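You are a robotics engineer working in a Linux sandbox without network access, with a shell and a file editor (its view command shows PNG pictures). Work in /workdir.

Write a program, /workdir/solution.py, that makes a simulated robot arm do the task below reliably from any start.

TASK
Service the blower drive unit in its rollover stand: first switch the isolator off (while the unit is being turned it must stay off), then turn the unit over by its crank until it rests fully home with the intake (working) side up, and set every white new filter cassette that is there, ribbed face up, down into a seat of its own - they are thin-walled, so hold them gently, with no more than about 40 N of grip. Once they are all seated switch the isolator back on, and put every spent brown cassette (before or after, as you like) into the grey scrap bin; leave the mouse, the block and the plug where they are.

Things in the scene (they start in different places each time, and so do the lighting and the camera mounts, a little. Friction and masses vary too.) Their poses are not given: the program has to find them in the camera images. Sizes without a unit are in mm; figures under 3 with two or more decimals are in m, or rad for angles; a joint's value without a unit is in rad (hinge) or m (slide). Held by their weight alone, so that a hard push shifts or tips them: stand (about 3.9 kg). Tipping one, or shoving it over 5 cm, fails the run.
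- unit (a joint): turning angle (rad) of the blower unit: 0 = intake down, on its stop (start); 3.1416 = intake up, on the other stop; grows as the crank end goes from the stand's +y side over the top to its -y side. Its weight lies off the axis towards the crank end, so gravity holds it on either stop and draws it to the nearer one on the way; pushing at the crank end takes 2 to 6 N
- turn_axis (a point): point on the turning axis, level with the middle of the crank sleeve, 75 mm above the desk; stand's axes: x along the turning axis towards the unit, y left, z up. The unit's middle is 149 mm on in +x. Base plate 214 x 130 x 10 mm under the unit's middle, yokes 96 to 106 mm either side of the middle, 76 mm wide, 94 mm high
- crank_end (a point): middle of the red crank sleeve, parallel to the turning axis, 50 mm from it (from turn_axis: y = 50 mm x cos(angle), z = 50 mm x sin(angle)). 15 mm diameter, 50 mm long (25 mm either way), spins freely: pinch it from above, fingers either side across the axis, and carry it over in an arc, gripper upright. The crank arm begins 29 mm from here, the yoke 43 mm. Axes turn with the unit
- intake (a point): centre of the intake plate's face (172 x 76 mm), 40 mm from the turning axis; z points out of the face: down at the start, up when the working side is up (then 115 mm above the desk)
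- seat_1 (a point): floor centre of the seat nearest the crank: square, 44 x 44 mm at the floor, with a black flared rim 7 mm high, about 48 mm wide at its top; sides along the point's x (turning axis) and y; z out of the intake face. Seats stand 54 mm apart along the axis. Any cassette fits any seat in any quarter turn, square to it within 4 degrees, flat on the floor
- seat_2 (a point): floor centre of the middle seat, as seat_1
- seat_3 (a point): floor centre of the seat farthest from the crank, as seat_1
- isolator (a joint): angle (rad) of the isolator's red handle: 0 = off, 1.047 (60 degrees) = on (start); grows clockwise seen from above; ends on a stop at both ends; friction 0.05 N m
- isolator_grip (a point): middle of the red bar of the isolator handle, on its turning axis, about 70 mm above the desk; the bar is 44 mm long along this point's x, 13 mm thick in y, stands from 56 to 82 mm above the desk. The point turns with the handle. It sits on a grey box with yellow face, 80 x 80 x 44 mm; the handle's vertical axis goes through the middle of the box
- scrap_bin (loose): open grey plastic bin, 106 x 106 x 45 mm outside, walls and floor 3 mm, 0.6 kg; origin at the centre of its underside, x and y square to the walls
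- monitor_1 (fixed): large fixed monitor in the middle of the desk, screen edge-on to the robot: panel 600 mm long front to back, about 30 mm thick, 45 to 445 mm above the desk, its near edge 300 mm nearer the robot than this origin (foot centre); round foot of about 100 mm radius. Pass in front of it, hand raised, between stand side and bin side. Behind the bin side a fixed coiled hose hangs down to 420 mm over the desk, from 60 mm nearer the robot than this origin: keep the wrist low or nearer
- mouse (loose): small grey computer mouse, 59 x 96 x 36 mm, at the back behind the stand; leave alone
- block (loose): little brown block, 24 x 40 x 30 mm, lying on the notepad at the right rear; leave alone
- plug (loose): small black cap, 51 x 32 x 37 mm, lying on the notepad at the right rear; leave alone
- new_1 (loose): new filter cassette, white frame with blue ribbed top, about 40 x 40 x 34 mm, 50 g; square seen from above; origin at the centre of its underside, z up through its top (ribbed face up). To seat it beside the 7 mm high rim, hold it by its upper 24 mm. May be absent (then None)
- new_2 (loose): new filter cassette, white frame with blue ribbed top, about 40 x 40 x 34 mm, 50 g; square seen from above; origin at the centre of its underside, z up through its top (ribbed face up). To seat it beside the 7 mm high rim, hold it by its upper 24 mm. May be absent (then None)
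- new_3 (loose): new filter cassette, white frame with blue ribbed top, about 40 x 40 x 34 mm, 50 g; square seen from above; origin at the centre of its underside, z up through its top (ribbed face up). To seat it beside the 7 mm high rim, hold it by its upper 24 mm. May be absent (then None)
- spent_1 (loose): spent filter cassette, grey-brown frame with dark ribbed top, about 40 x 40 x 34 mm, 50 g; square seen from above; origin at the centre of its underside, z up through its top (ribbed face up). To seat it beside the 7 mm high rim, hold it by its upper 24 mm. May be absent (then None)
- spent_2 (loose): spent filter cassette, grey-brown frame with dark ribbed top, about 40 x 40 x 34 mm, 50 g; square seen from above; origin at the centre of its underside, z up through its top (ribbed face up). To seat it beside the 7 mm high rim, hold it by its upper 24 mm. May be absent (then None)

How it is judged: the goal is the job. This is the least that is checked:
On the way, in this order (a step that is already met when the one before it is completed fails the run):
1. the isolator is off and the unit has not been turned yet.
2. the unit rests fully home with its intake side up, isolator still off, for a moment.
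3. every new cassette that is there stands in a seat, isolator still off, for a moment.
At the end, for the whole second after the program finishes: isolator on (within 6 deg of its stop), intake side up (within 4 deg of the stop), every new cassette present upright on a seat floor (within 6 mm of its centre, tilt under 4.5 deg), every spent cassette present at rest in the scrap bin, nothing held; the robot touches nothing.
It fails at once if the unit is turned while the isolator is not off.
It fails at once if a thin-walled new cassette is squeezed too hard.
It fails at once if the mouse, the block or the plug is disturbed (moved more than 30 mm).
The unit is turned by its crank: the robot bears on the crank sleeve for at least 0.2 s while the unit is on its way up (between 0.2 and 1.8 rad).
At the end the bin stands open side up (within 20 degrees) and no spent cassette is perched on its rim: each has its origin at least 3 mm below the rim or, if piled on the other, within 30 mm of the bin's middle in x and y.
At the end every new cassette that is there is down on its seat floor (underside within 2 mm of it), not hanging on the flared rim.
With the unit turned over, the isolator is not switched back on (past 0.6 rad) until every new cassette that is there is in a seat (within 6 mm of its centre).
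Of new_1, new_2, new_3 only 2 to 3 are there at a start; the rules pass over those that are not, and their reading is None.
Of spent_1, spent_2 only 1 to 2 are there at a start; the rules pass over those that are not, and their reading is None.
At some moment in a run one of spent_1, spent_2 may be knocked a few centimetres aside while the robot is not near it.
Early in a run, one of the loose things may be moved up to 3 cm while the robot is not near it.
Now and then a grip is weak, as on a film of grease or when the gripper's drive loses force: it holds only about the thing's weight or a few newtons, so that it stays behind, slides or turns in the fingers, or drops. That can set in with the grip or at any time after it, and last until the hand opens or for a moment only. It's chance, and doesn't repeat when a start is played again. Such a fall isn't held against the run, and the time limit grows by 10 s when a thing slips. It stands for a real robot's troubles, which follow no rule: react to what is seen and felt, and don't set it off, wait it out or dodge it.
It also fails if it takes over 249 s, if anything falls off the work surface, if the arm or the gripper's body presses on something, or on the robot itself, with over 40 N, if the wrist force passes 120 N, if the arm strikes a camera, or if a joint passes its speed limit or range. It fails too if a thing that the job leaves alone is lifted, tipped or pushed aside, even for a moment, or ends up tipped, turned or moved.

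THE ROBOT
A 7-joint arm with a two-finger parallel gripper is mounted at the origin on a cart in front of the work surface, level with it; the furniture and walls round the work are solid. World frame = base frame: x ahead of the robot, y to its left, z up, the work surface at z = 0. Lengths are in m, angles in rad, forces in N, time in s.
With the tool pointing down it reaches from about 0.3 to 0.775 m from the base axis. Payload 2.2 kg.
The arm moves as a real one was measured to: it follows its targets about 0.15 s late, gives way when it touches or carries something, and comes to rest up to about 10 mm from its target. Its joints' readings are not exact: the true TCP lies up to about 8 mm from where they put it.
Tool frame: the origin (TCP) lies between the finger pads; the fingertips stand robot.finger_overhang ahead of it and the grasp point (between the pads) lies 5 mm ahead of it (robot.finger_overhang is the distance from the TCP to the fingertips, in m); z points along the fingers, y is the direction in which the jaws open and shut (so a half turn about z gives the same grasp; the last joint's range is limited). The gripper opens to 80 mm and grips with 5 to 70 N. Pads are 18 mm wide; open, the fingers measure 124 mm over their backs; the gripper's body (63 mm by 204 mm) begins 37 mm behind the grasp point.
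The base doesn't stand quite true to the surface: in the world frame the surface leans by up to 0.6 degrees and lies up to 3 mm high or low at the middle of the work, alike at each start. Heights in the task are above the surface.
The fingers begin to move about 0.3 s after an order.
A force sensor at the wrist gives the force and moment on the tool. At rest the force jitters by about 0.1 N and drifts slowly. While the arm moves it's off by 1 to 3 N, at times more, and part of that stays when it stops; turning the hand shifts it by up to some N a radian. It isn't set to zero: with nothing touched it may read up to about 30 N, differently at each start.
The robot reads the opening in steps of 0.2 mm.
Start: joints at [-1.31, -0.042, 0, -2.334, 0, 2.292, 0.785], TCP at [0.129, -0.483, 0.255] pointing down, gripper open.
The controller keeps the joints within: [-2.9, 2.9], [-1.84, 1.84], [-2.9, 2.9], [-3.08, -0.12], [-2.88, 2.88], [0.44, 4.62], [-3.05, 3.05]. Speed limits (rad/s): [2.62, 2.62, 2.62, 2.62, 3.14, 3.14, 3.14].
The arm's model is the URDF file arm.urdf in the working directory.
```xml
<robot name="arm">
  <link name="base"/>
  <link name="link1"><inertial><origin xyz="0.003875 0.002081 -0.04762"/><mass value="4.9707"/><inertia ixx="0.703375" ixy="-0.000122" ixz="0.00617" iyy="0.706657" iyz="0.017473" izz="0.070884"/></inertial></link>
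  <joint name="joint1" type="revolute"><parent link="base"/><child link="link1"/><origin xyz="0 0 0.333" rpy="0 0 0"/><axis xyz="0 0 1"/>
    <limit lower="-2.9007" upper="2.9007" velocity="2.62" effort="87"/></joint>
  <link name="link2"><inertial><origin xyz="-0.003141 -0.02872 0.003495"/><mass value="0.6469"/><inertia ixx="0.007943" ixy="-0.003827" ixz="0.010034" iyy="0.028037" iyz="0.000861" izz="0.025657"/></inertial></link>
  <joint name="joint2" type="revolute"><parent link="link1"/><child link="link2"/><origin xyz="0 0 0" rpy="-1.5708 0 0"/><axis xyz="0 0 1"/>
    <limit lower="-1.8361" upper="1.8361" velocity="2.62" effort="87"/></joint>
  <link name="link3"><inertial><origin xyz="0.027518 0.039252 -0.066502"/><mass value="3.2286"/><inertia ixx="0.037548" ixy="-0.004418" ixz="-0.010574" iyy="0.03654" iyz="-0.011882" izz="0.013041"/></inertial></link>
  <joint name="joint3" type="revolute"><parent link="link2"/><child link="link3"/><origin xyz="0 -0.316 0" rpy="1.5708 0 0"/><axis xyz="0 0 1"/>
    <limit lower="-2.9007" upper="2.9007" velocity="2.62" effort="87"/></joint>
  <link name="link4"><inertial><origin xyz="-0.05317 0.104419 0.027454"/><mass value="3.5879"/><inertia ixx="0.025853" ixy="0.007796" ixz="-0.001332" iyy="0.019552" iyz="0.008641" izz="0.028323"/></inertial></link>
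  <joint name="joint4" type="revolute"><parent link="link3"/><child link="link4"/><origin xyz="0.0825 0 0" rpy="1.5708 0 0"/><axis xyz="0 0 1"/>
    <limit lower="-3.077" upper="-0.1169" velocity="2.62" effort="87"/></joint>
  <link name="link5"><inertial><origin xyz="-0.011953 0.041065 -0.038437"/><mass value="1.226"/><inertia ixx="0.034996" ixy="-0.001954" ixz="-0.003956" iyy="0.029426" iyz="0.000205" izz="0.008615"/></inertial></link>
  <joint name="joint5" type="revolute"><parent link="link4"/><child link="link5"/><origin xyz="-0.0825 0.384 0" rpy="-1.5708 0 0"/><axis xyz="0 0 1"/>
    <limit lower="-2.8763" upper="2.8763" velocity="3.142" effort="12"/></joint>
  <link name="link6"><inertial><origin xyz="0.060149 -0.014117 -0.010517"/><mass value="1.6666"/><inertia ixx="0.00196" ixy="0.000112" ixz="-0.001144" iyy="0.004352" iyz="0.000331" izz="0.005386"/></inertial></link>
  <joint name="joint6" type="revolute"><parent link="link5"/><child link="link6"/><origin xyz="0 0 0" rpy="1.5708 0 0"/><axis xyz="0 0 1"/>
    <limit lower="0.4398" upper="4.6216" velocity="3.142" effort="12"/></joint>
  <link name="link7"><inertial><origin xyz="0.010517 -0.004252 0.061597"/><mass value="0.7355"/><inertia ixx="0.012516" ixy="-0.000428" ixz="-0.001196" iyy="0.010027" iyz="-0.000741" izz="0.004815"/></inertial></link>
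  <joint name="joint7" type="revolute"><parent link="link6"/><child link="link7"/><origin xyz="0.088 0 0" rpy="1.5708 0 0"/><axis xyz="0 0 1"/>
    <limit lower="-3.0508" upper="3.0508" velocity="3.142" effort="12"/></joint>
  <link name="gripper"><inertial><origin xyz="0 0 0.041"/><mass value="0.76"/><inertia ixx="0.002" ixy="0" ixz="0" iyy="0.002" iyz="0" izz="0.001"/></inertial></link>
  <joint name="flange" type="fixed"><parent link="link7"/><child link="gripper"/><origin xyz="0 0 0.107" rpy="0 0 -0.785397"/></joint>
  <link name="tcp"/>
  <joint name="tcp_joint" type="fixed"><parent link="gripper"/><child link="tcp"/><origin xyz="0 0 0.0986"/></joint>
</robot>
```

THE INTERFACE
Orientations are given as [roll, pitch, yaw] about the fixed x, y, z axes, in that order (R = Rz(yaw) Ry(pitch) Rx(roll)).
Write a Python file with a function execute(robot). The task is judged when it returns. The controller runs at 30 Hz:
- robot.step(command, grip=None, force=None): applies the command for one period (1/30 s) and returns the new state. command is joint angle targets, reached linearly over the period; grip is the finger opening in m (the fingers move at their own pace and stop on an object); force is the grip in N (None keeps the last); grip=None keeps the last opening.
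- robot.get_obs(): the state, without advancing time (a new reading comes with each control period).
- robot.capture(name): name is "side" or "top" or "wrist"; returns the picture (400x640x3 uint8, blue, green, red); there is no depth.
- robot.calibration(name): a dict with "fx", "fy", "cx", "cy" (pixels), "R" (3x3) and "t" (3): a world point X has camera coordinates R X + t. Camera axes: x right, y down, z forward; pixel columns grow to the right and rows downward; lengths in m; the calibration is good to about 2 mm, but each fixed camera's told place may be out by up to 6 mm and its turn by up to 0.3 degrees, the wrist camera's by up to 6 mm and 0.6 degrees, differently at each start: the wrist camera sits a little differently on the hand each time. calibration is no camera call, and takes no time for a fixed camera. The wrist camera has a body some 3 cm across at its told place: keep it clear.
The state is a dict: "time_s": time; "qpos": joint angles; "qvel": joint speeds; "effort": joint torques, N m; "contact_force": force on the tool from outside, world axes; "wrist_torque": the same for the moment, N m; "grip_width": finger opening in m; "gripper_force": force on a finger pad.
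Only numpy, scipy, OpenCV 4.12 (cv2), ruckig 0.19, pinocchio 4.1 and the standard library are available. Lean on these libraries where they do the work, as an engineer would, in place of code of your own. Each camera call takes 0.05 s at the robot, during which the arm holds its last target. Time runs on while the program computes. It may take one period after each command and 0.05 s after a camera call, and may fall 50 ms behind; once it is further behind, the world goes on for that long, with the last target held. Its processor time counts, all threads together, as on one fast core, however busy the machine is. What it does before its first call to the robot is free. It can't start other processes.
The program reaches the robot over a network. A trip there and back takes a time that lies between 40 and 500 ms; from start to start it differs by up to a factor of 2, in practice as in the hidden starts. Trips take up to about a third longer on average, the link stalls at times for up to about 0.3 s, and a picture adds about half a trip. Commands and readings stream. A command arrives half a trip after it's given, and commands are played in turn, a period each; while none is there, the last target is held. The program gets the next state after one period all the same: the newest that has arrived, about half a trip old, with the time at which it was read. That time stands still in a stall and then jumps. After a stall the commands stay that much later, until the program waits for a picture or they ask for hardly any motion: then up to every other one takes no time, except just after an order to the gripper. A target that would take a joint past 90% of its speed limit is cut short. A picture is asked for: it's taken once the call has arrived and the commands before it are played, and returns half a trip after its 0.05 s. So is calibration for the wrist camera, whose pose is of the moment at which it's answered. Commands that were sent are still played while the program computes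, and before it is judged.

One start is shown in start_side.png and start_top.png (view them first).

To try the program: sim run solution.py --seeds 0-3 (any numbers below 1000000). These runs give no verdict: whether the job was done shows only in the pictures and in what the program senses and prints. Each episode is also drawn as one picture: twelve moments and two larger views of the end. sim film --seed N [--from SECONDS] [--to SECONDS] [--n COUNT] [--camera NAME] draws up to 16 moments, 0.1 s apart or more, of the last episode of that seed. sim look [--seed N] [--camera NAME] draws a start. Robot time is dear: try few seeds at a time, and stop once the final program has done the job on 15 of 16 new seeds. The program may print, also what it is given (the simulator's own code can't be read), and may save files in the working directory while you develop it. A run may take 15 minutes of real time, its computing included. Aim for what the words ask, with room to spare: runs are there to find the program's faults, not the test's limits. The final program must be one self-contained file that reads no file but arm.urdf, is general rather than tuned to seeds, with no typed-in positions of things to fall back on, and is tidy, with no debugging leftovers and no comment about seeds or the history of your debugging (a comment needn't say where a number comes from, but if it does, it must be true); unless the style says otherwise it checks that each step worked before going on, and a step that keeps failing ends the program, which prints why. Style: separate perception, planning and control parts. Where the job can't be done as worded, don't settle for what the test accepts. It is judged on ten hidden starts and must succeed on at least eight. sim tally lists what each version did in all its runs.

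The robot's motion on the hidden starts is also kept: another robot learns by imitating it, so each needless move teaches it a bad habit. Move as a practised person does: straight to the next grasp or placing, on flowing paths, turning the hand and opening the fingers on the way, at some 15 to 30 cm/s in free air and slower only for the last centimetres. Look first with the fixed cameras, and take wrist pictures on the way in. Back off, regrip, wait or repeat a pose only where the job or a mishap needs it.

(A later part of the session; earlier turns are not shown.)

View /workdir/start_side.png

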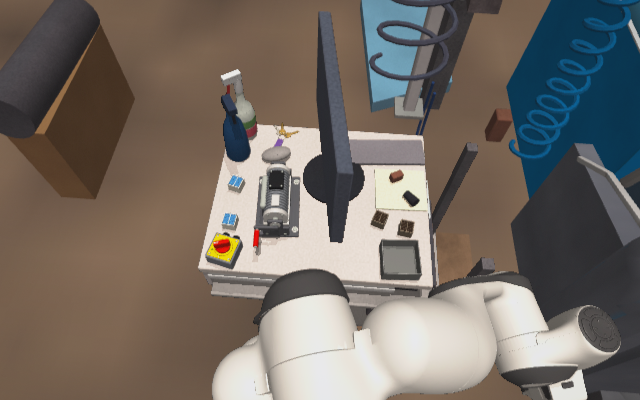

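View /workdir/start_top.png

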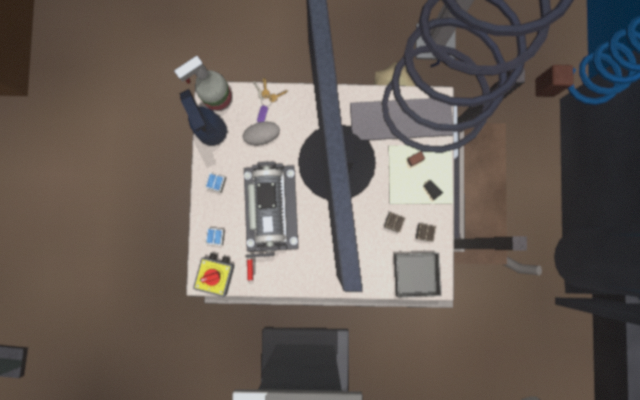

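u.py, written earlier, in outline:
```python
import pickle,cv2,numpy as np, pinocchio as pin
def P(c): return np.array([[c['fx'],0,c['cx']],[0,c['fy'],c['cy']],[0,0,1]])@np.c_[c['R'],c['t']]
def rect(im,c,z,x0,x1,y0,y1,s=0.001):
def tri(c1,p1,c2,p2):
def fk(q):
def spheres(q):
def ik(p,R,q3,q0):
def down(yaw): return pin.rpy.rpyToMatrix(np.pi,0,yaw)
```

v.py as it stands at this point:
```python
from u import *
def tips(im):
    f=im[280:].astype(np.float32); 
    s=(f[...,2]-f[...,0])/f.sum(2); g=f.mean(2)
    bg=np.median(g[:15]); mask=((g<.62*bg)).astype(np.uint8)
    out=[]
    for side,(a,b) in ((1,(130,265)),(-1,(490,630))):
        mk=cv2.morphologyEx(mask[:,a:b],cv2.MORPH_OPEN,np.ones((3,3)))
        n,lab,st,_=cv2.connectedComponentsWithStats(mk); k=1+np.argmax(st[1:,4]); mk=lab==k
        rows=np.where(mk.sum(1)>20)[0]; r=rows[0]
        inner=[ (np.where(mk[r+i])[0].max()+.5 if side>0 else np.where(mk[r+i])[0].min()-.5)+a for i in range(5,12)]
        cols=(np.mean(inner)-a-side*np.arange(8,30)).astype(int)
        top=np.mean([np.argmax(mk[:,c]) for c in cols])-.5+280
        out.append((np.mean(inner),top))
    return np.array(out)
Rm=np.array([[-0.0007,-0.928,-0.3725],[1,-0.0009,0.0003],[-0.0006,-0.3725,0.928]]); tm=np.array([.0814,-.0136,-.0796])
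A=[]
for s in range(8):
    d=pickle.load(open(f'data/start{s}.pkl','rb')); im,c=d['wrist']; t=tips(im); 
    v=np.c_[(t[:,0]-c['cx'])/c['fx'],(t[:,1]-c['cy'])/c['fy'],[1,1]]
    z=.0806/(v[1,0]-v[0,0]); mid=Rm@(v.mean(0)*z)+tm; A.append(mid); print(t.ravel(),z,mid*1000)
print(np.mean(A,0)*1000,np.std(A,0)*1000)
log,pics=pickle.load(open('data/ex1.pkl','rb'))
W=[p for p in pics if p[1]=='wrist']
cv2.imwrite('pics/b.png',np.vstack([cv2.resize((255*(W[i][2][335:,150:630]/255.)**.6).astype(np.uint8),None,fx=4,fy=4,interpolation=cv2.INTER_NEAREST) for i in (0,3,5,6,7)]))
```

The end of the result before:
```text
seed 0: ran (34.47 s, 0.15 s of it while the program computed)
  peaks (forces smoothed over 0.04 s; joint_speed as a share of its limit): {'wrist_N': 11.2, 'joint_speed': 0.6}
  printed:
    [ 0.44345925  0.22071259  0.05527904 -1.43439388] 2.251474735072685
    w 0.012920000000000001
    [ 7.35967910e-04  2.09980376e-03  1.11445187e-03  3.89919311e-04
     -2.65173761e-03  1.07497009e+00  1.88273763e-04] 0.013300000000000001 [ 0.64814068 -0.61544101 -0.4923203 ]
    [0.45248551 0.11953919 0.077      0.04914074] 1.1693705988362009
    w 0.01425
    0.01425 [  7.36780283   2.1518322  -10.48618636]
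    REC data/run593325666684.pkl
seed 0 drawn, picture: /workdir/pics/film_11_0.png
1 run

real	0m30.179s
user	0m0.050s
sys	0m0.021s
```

```bash
cd /workdir; cat > an.py <<'E'
import sys
from u import *
def load(tag): return pickle.load(open(f'data/{tag}.pkl','rb'))
def sheet(r,f,sel=None,cols=3):
    ims=[]
    for i,p in enumerate(r['pics']):
        if sel is None or i in sel:
            im=p[1].copy(); cv2.putText(im,'%d %s t=%.1f'%(i,p[0],p[2]['time_s']),(5,15),0,.5,(0,255,0),1); ims.append(im)
    ims+=[ims[0]*0]*(-len(ims)%cols)
    cv2.imwrite(f,np.vstack([np.hstack(ims[i:i+cols]) for i in range(0,len(ims),cols)]))
def trace(r,f,t0=0,t1=1e9):
    log=r['log']; R=np.array([l[3][0] for l in log]); M=np.array([l[1]['qpos'] for l in log]); t=np.array([l[1]['time_s'] for l in log])
    TR=np.array([fk(q) for q in R]); TM=np.array([fk(q) for q in M]); E=[]
    for i in range(len(R)):
        w=R[max(0,i-18):i+1]
        if len(w)<2: E.append(np.zeros(6)); continue
        st=np.diff(w,axis=0); g=M[i]-w[:-1]; s=np.clip((g*st).sum(1)/((st**2).sum(1)+1e-12),0,1); c=w[:-1]+s[:,None]*st; T=fk(c[np.argmin(((c-M[i])**2).sum(1))])
        E.append(np.r_[(TM[i][:3,3]-T[:3,3])*1000,np.degrees(pin.log3(TM[i][:3,:3]@T[:3,:3].T))])
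    E=np.array(E); F=np.array([TM[i][:3,:3].T@l[1]['contact_force']-l[3][2] for i,l in enumerate(log)])
    k=(t>=t0)&(t<=t1); sp=np.array([np.linalg.norm(pin.computeFrameJacobian(m,D,l[1]['qpos'],fid,pin.LOCAL_WORLD_ALIGNED)[:3]@l[1]['qvel']) for l in log])
    plot([(n,t[k],np.array(y)[k]) for n,y in [('pos',TM[:,:3,3]),('speed',sp),('ep mm',E[:,:3].clip(-8,8)),('er deg',E[:,3:].clip(-3,3)),('trim',[l[3][1] for l in log]),('felt',F),('grip mm,N',[[l[1]['grip_width']*1000,l[1]['gripper_force']] for l in log])]],f,H=200)
if __name__=='__main__':
    r=load(sys.argv[1]); sel=eval(sys.argv[2]) if len(sys.argv)>2 else None
    sheet(r,'pics/a.png',sel); trace(r,'pics/b.png',*map(float,sys.argv[3:]))
E
python an.py ex2_0 "range(3,17)"
```

View /workdir/pics/a.png

View /workdir/pics/b.png

View /workdir/pics/film_11_0.png

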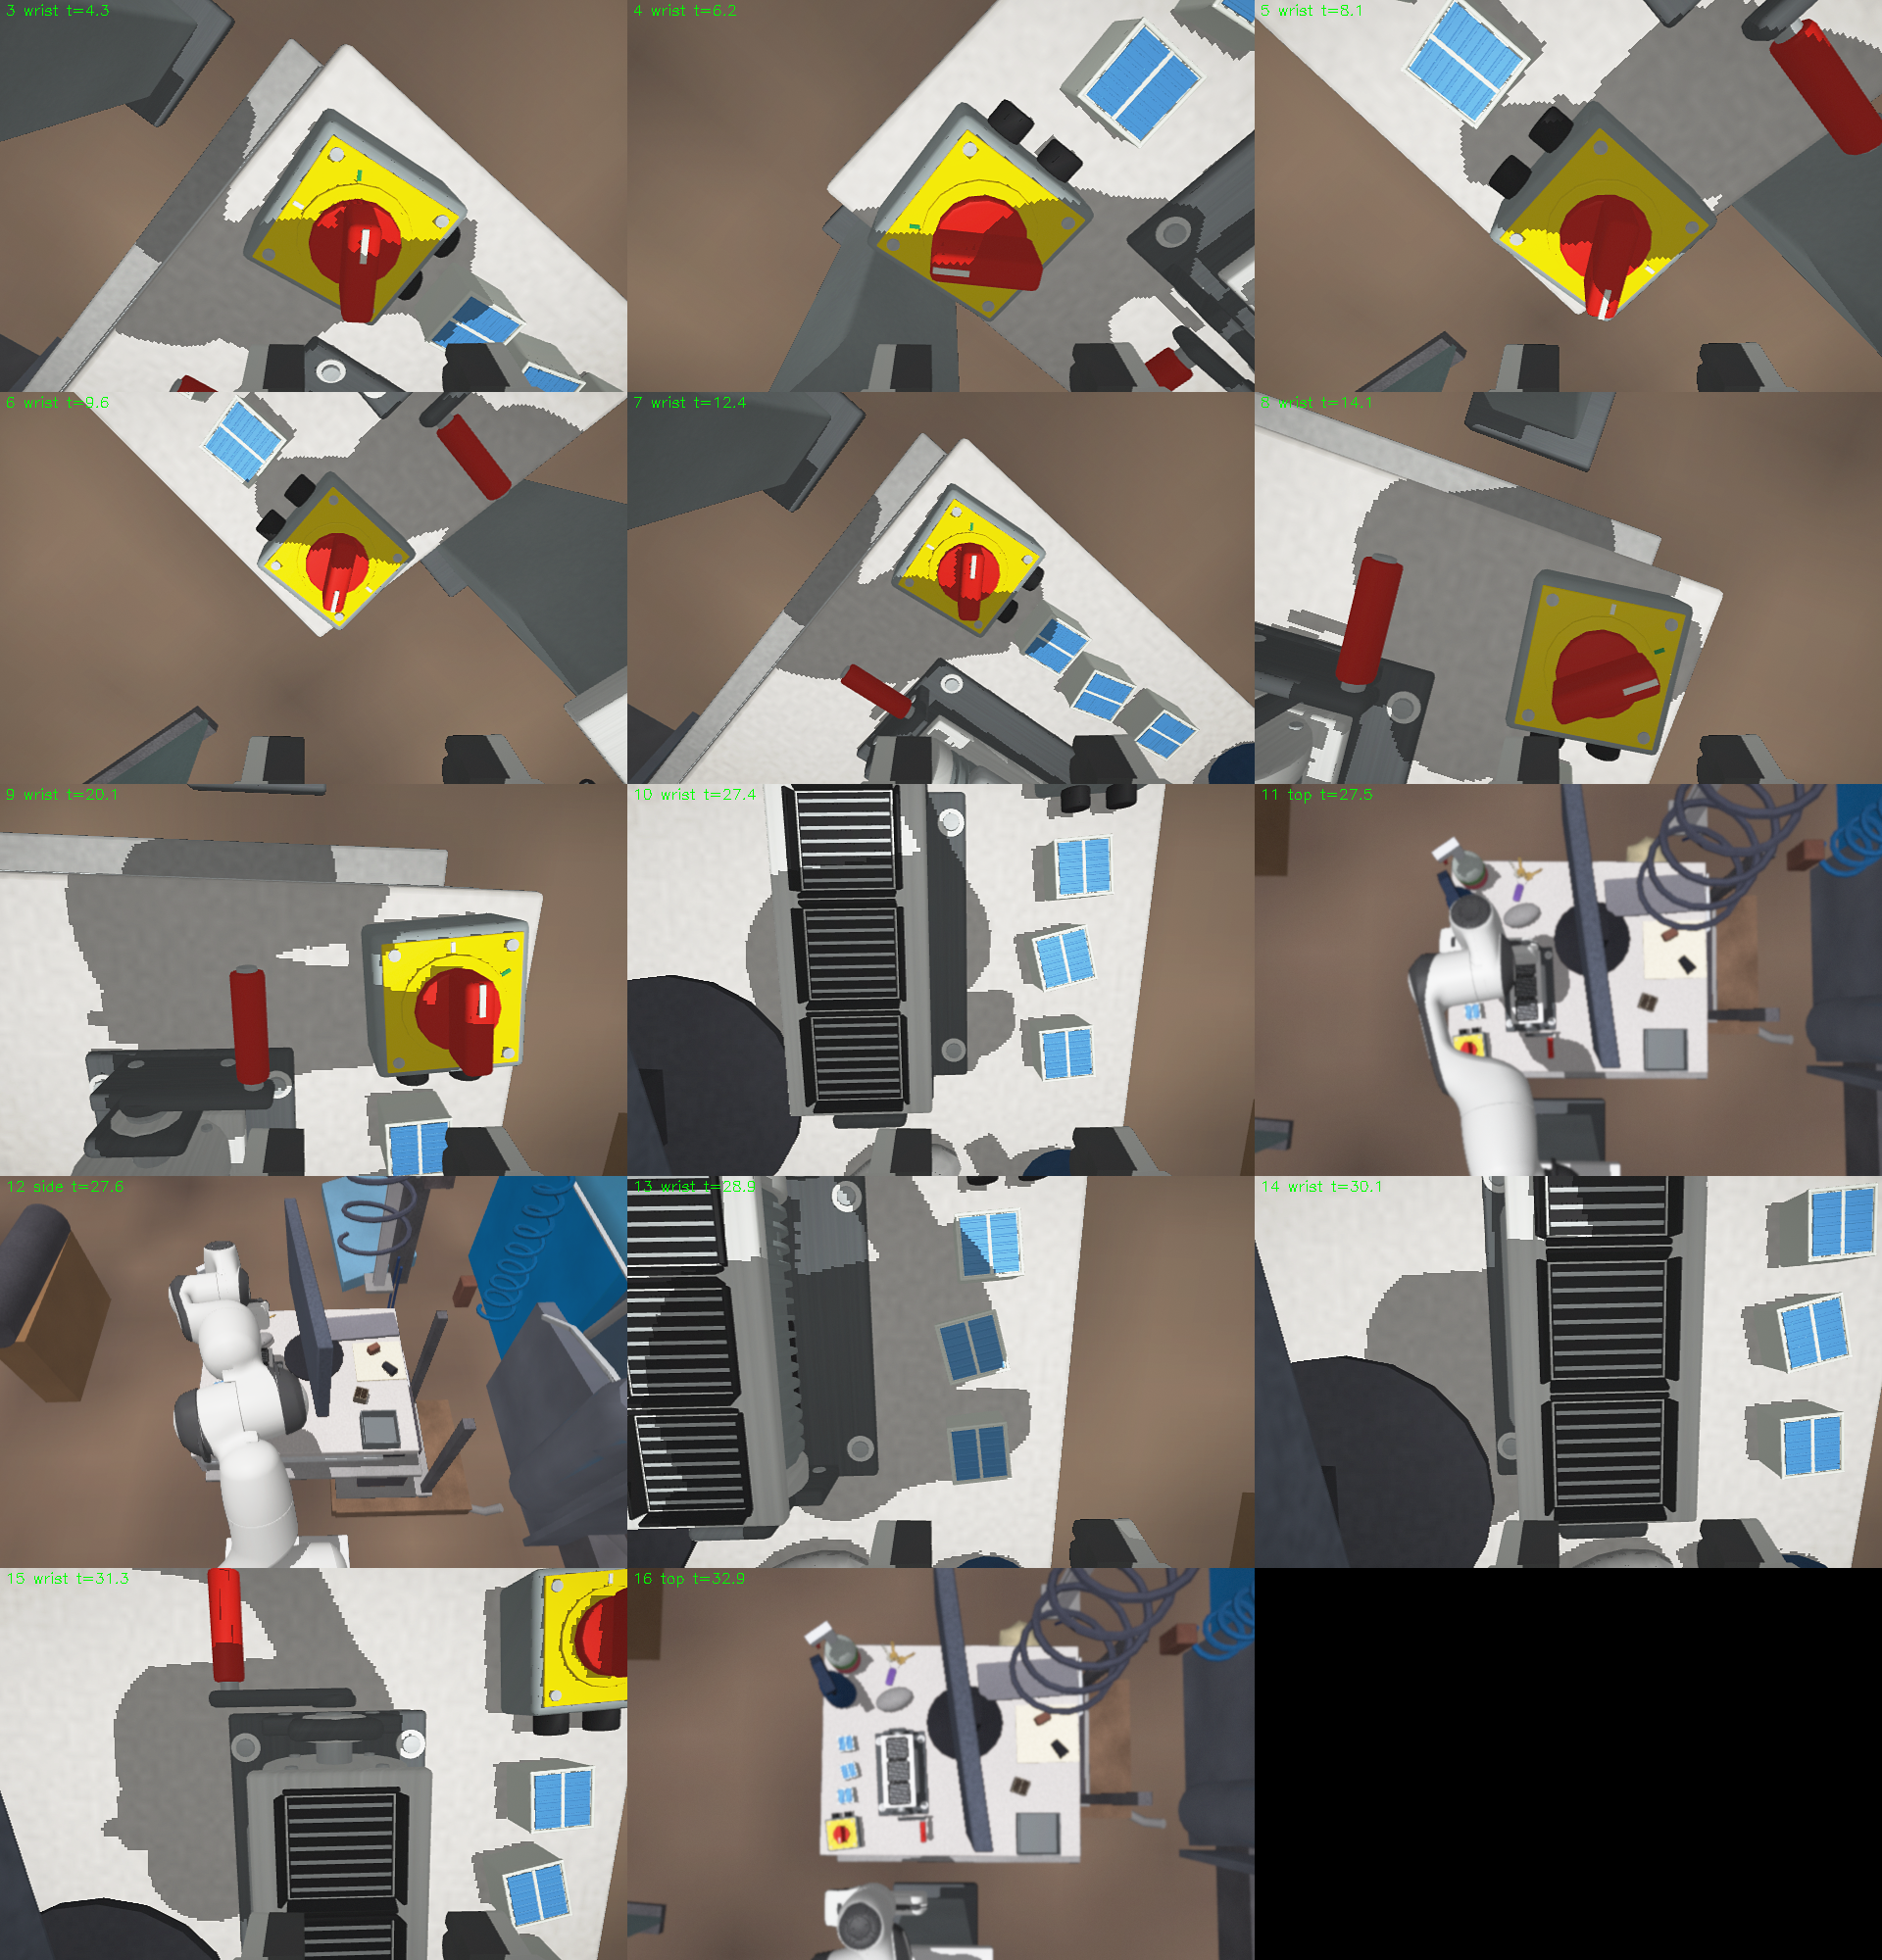

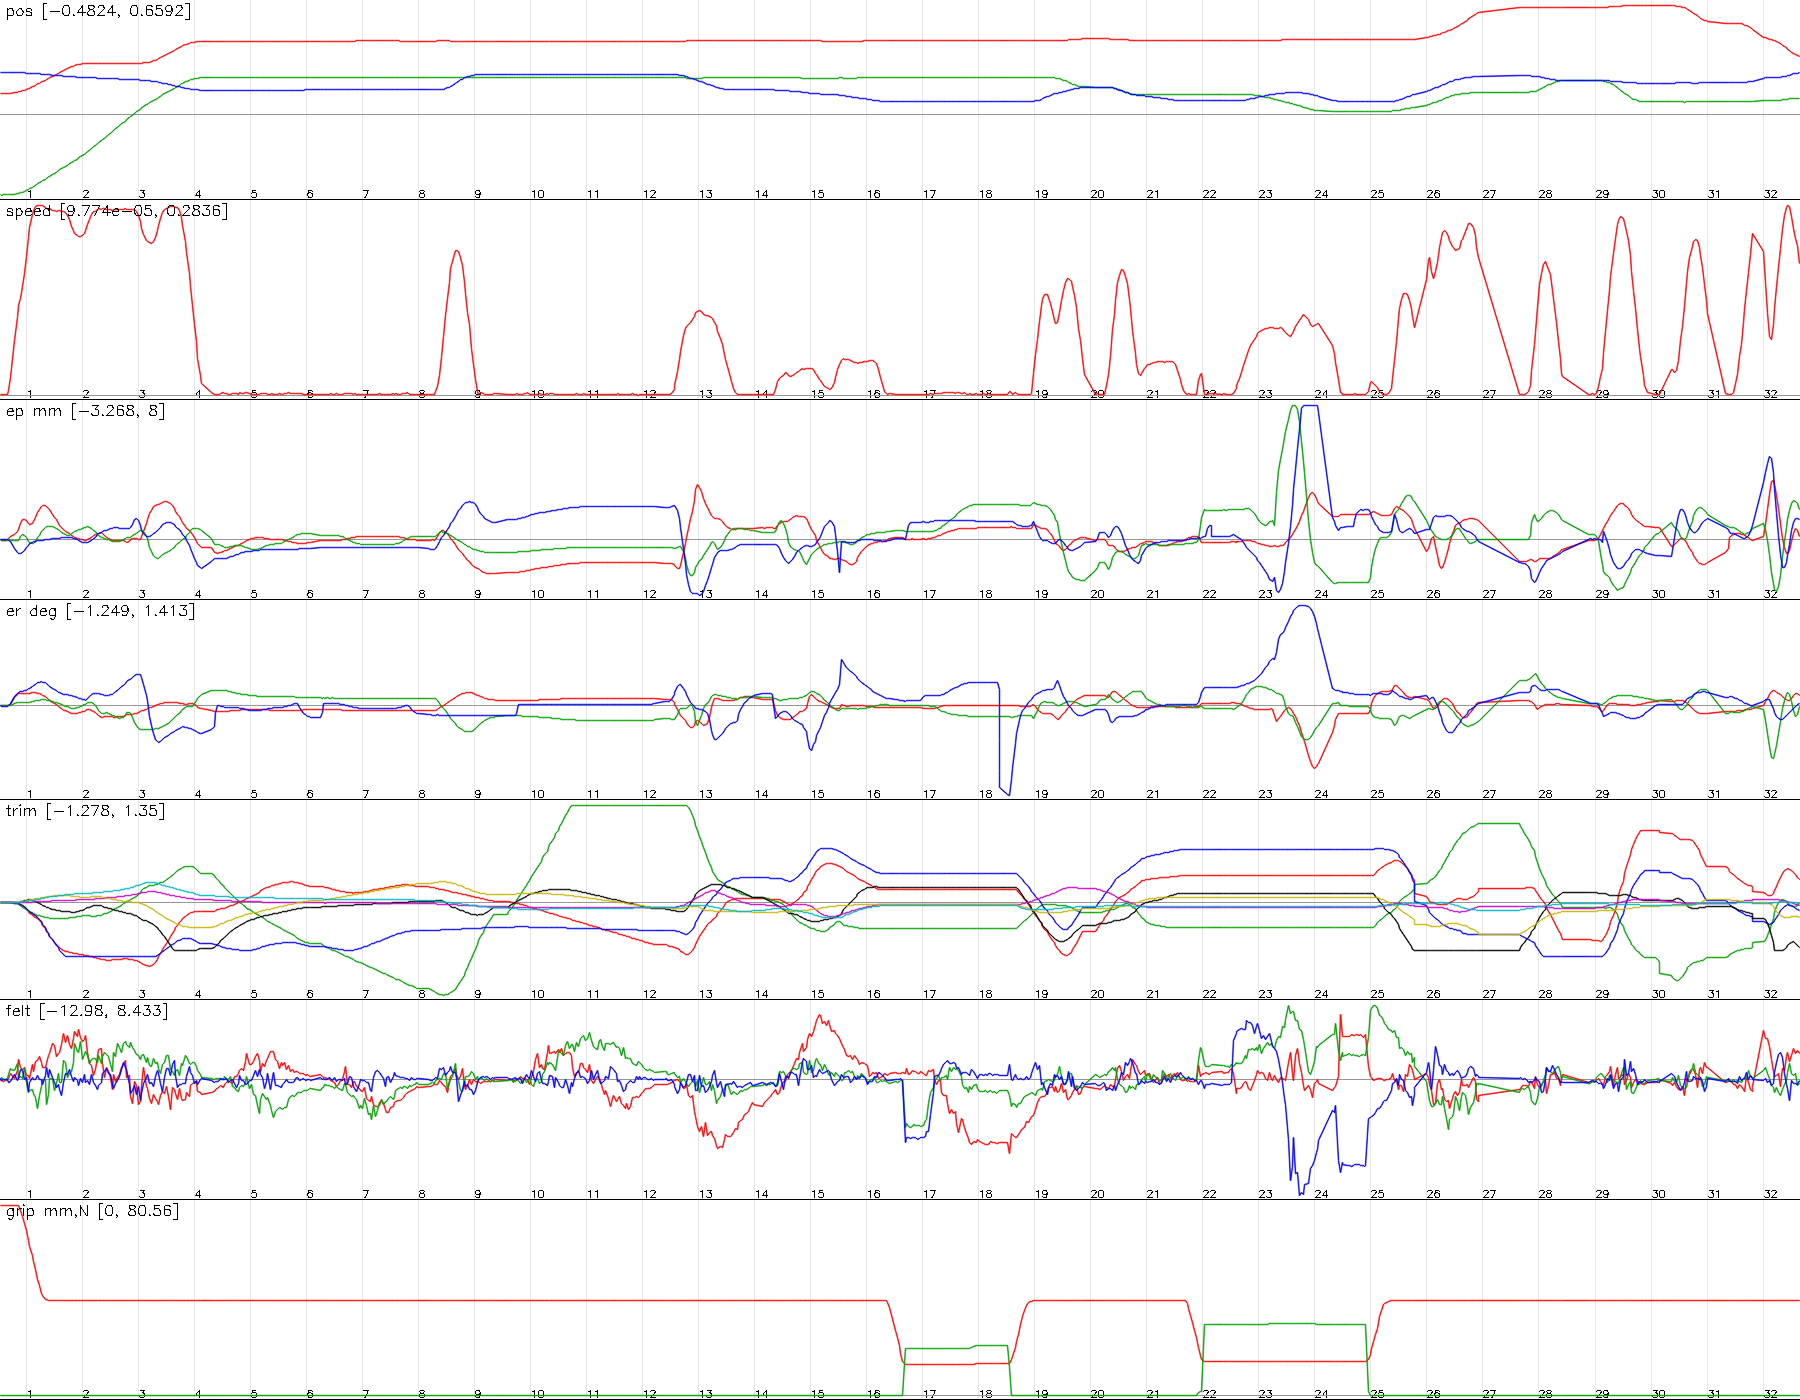

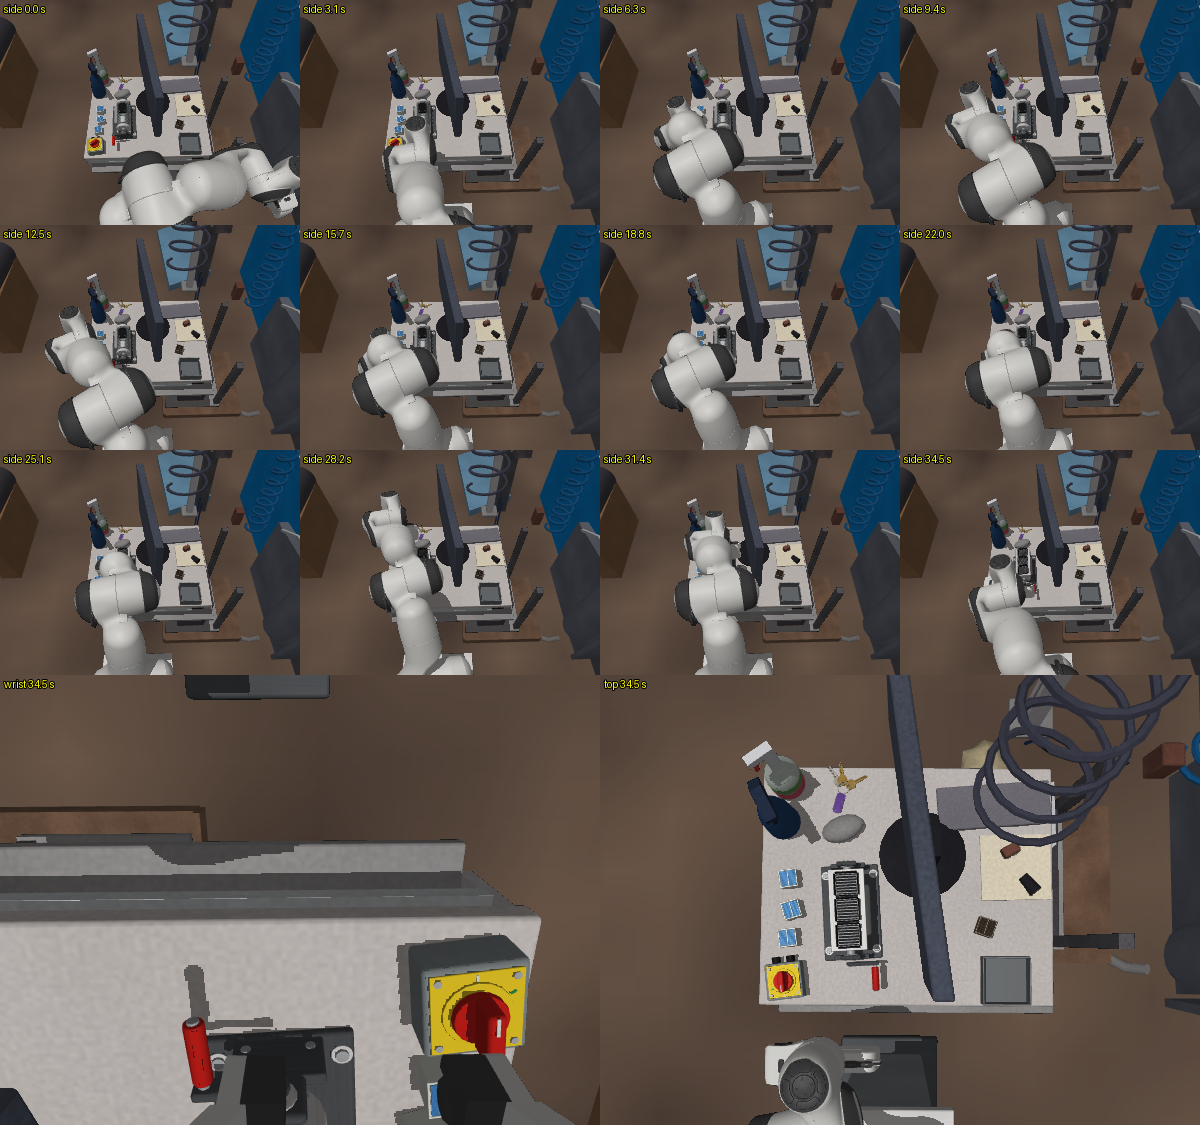

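```bash
cd /workdir; cat > lib.py <<'E'
import pickle,time,glob,os
exec(''.join(open(f).read() for f in sorted(glob.glob('src/[a-f]_*.py'))))
np.set_printoptions(precision=4,suppress=True,linewidth=200)
kin=Kinematics()
def tr(fn,*a):
    try: return str(np.array(fn(*a))).replace('\n','')
    except StepFailed as e: return str(e)
def views(tag):
    r=pickle.load(open(f'data/{tag}.pkl','rb')); p=r['pics'][0]; c=r['cal']['wrist']
    mount=calibrate_mount(p[1],c,kin.tcp(p[2]['qpos']).inverse()*camera_placement(c),p[2]['grip_width'])
    return r,mount,[View(p[1],r['cal'][p[0]],kin.tcp(p[2]['qpos'])*mount if p[0]=='wrist' else camera_placement(r['cal'][p[0]])) for p in r['pics']]
def draw(im,v,pose,model,col=(0,255,0),s=1):
    for p in v.project(to_world(pose,model[0])): cv2.circle(im,(int((p[0]+.5)*s),int((p[1]+.5)*s)),1,col,-1)
E
cat > t2.py <<'E'
from lib import *
r,mount,V=views('ex2_0')
for p in r['pics']: print(p[0],np.abs(p[2]['qvel']).max().round(3),end='; ')
print()
obs=[]
for i in range(3,10):
    f=find_isolator(V[i],(.44,.222,.05)); print(i,f,handle_direction(V[i],f))
    obs.append((kin.tcp(r['pics'][i][2]['qpos']),V[i].project(to_world(f,np.array(rectangle(FACE_SIDE,FACE_SIDE))[:,0])),f[3]))
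def res(x,rot=True):
    M=pin.SE3(mount.rotation@pin.exp3(x[3:6]),mount.translation+x[:3]); out=[]
    for T,px,yaw in obs:
        v=View(None,r['cal']['wrist'],T*M); pose=np.r_[x[6:9],closest_turn(x[9],yaw,np.pi/2)]
        P=to_world(pose,np.array(rectangle(x[10],x[10]))[:,0]); P[:,2]+=(P[:,:2]-pose[:2])@x[11:13]
        out.append((v.project(P)-px).ravel())
    return np.concatenate(out+[x[:3]/.003*.3,x[3:6]/.006*.3])
s=least_squares(res,np.r_[np.zeros(6),.44,.22,.05,.13,.07,0,0]); print(s.x*1000,np.std(s.fun)); print(np.sqrt(np.diag(np.linalg.inv(s.jac.T@s.jac)))*np.std(s.fun)*1000)
ims=[]
for i in (10,14,15):
    pl=Plan(V[i],(.6,.08,.118),.11,.00025); ims.append(pl.image[250:650])
cv2.imwrite('pics/a.png',cv2.resize((255*(np.vstack(ims)/255.)**.6).astype(np.uint8),None,fx=1.5,fy=1.5))
for l in r['log']:
    o=l[1]
    if 22.2<o['time_s']<25 and int(o['time_s']*30)%3==0:
        h=kin.hand_pose(o['qpos']); d=h[:3]-[.45,.0695,.077]; F=o['contact_force']-kin.tcp(o['qpos']).rotation@l[3][2]; a=np.arctan2(d[2],d[1])
        print(round(o['time_s'],2),round(a,2),round(np.hypot(d[1],d[2]),4),round(h[3],2),F.round(1),'tan',round(-F[1]*np.sin(a)+F[2]*np.cos(a),1),'rad',round(F[1]*np.cos(a)+F[2]*np.sin(a),1),o['wrist_torque'].round(2))
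E
python t2.py
```

View /workdir/pics/a.png

```text
wrist 0.003; top 0.002; side 0.001; wrist 0.012; wrist 0.002; wrist 0.001; wrist 0.002; wrist 0.001; wrist 0.003; wrist 0.009; wrist 0.018; top 0.004; side 0.002; wrist 0.001; wrist 0.01; wrist 0.017; top 0.012; side 0.002; 
3 [ 0.4435  0.2207  0.0551 -1.434 ] 2.251474735072685
4 [ 0.4423  0.2215  0.0545 -1.4369] 2.2165681500327987
5 [ 0.4432  0.223   0.0544 -1.4338] 2.2689280275926285
6 [ 0.4451  0.2222  0.054  -1.437 ] 2.2689280275926285
7 [ 0.4446  0.2184  0.0549 -1.4376] 2.234021442552742
8 [0.4455 0.22   0.0541 0.138 ] 2.2863813201125716
9 [0.4448 0.2193 0.0533 0.1384] 3.263765701229396
[  2.6246   0.73    -1.2957  -1.9294   1.7375   8.642  444.0765 221.0826  53.509  127.8056  70.9611   3.5483  -3.9468] 1.0652550386335935
[0.9861 0.8683 1.4415 3.4051 3.8114 5.2217 0.1379 0.122  1.4875 6.0007 0.4117 6.748  6.852 ]
22.42 0.02 0.0516 -0.0 [-0.9  1.5  0.6] tan 0.5 rad 1.5 [ 0.57 -0.29  0.16]
22.52 0.02 0.0516 -0.0 [-1.4  1.6  0.3] tan 0.2 rad 1.6 [ 0.57 -0.2   0.16]
22.61 0.03 0.0516 -0.0 [ 0.9  1.8 -5.4] tan -5.5 rad 1.7 [ 0.65 -0.82  0.16]
22.73 0.09 0.0516 -0.0 [ 0.3  2.2 -5.7] tan -5.9 rad 1.7 [ 0.78 -0.63  0.14]
22.82 0.19 0.0515 0.0 [ 0.8  3.4 -6.5] tan -7.0 rad 2.2 [ 0.83 -0.56  0.14]
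22.92 0.34 0.051 0.0 [-0.2  3.3 -5.2] tan -6.0 rad 1.4 [ 0.85 -0.53  0.18]
23.02 0.51 0.0501 0.0 [-1.   3.9 -5.5] tan -6.7 rad 0.7 [ 0.9  -0.52  0.23]
23.12 0.72 0.0492 0.0 [-0.4  3.9 -4.5] tan -6.0 rad -0.1 [ 0.98 -0.5   0.28]
23.22 0.91 0.0486 0.0 [-0.3  4.  -4.3] tan -5.8 rad -0.9 [ 1.06 -0.49  0.34]
23.32 1.12 0.0483 0.01 [-0.3  4.4 -3.2] tan -5.4 rad -0.9 [ 1.22 -0.45  0.4 ]
23.42 1.33 0.0484 0.04 [-0.6  6.   0.1] tan -5.8 rad 1.5 [ 1.41 -0.32  0.5 ]
23.52 1.54 0.0495 0.09 [-2.5  8.8  5.9] tan -8.6 rad 6.1 [1.62 0.15 0.52]
23.62 1.71 0.0511 0.16 [-0.5  8.6  5.2] tan -9.2 rad 4.0 [ 1.51 -0.18  0.54]
23.72 1.91 0.0531 0.24 [-2.5  8.4 11.3] tan -11.6 rad 7.9 [ 0.96 -0.07  0.53]
23.81 2.1 0.0551 0.31 [ 0.6  7.4 10.1] tan -11.5 rad 4.9 [ 0.42 -0.26  0.6 ]
23.81 2.1 0.0551 0.31 [ 0.6  7.4 10.1] tan -11.5 rad 4.9 [ 0.42 -0.26  0.6 ]
23.92 2.32 0.057 0.38 [0.7 4.3 9. ] tan -9.3 rad 3.7 [-0.12 -0.41  0.65]
24.02 2.52 0.056 0.43 [-0.3  6.7  5.9] tan -8.7 rad -2.0 [ 0.03 -0.49  0.49]
24.31 3.01 0.0528 0.46 [0.9 6.2 0.8] tan -1.6 rad -6.1 [ 0.61 -0.56  0.44]
24.43 3.13 0.0526 0.45 [-0.7  7.   6.8] tan -6.9 rad -6.9 [ 0.2  -0.37  0.33]
24.5 3.13 0.0526 0.45 [-5.1  6.2  7.4] tan -7.5 rad -6.1 [-0.03  0.47 -0.05]
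24.5 3.13 0.0526 0.45 [-5.1  6.2  7.4] tan -7.5 rad -6.1 [-0.03  0.47 -0.05]
24.62 3.13 0.0526 0.45 [-5.3  6.7  7.4] tan -7.5 rad -6.6 [ 0.01  0.52 -0.07]
24.71 3.13 0.0526 0.45 [-5.3  6.4  7.4] tan -7.5 rad -6.3 [-0.01  0.52 -0.08]
24.82 3.13 0.0526 0.45 [-5.4  6.4  7.4] tan -7.5 rad -6.3 [-0.01  0.51 -0.07]
24.91 3.13 0.0526 0.45 [-5.4  6.5  7.5] tan -7.6 rad -6.4 [-0.01  0.51 -0.07]
```

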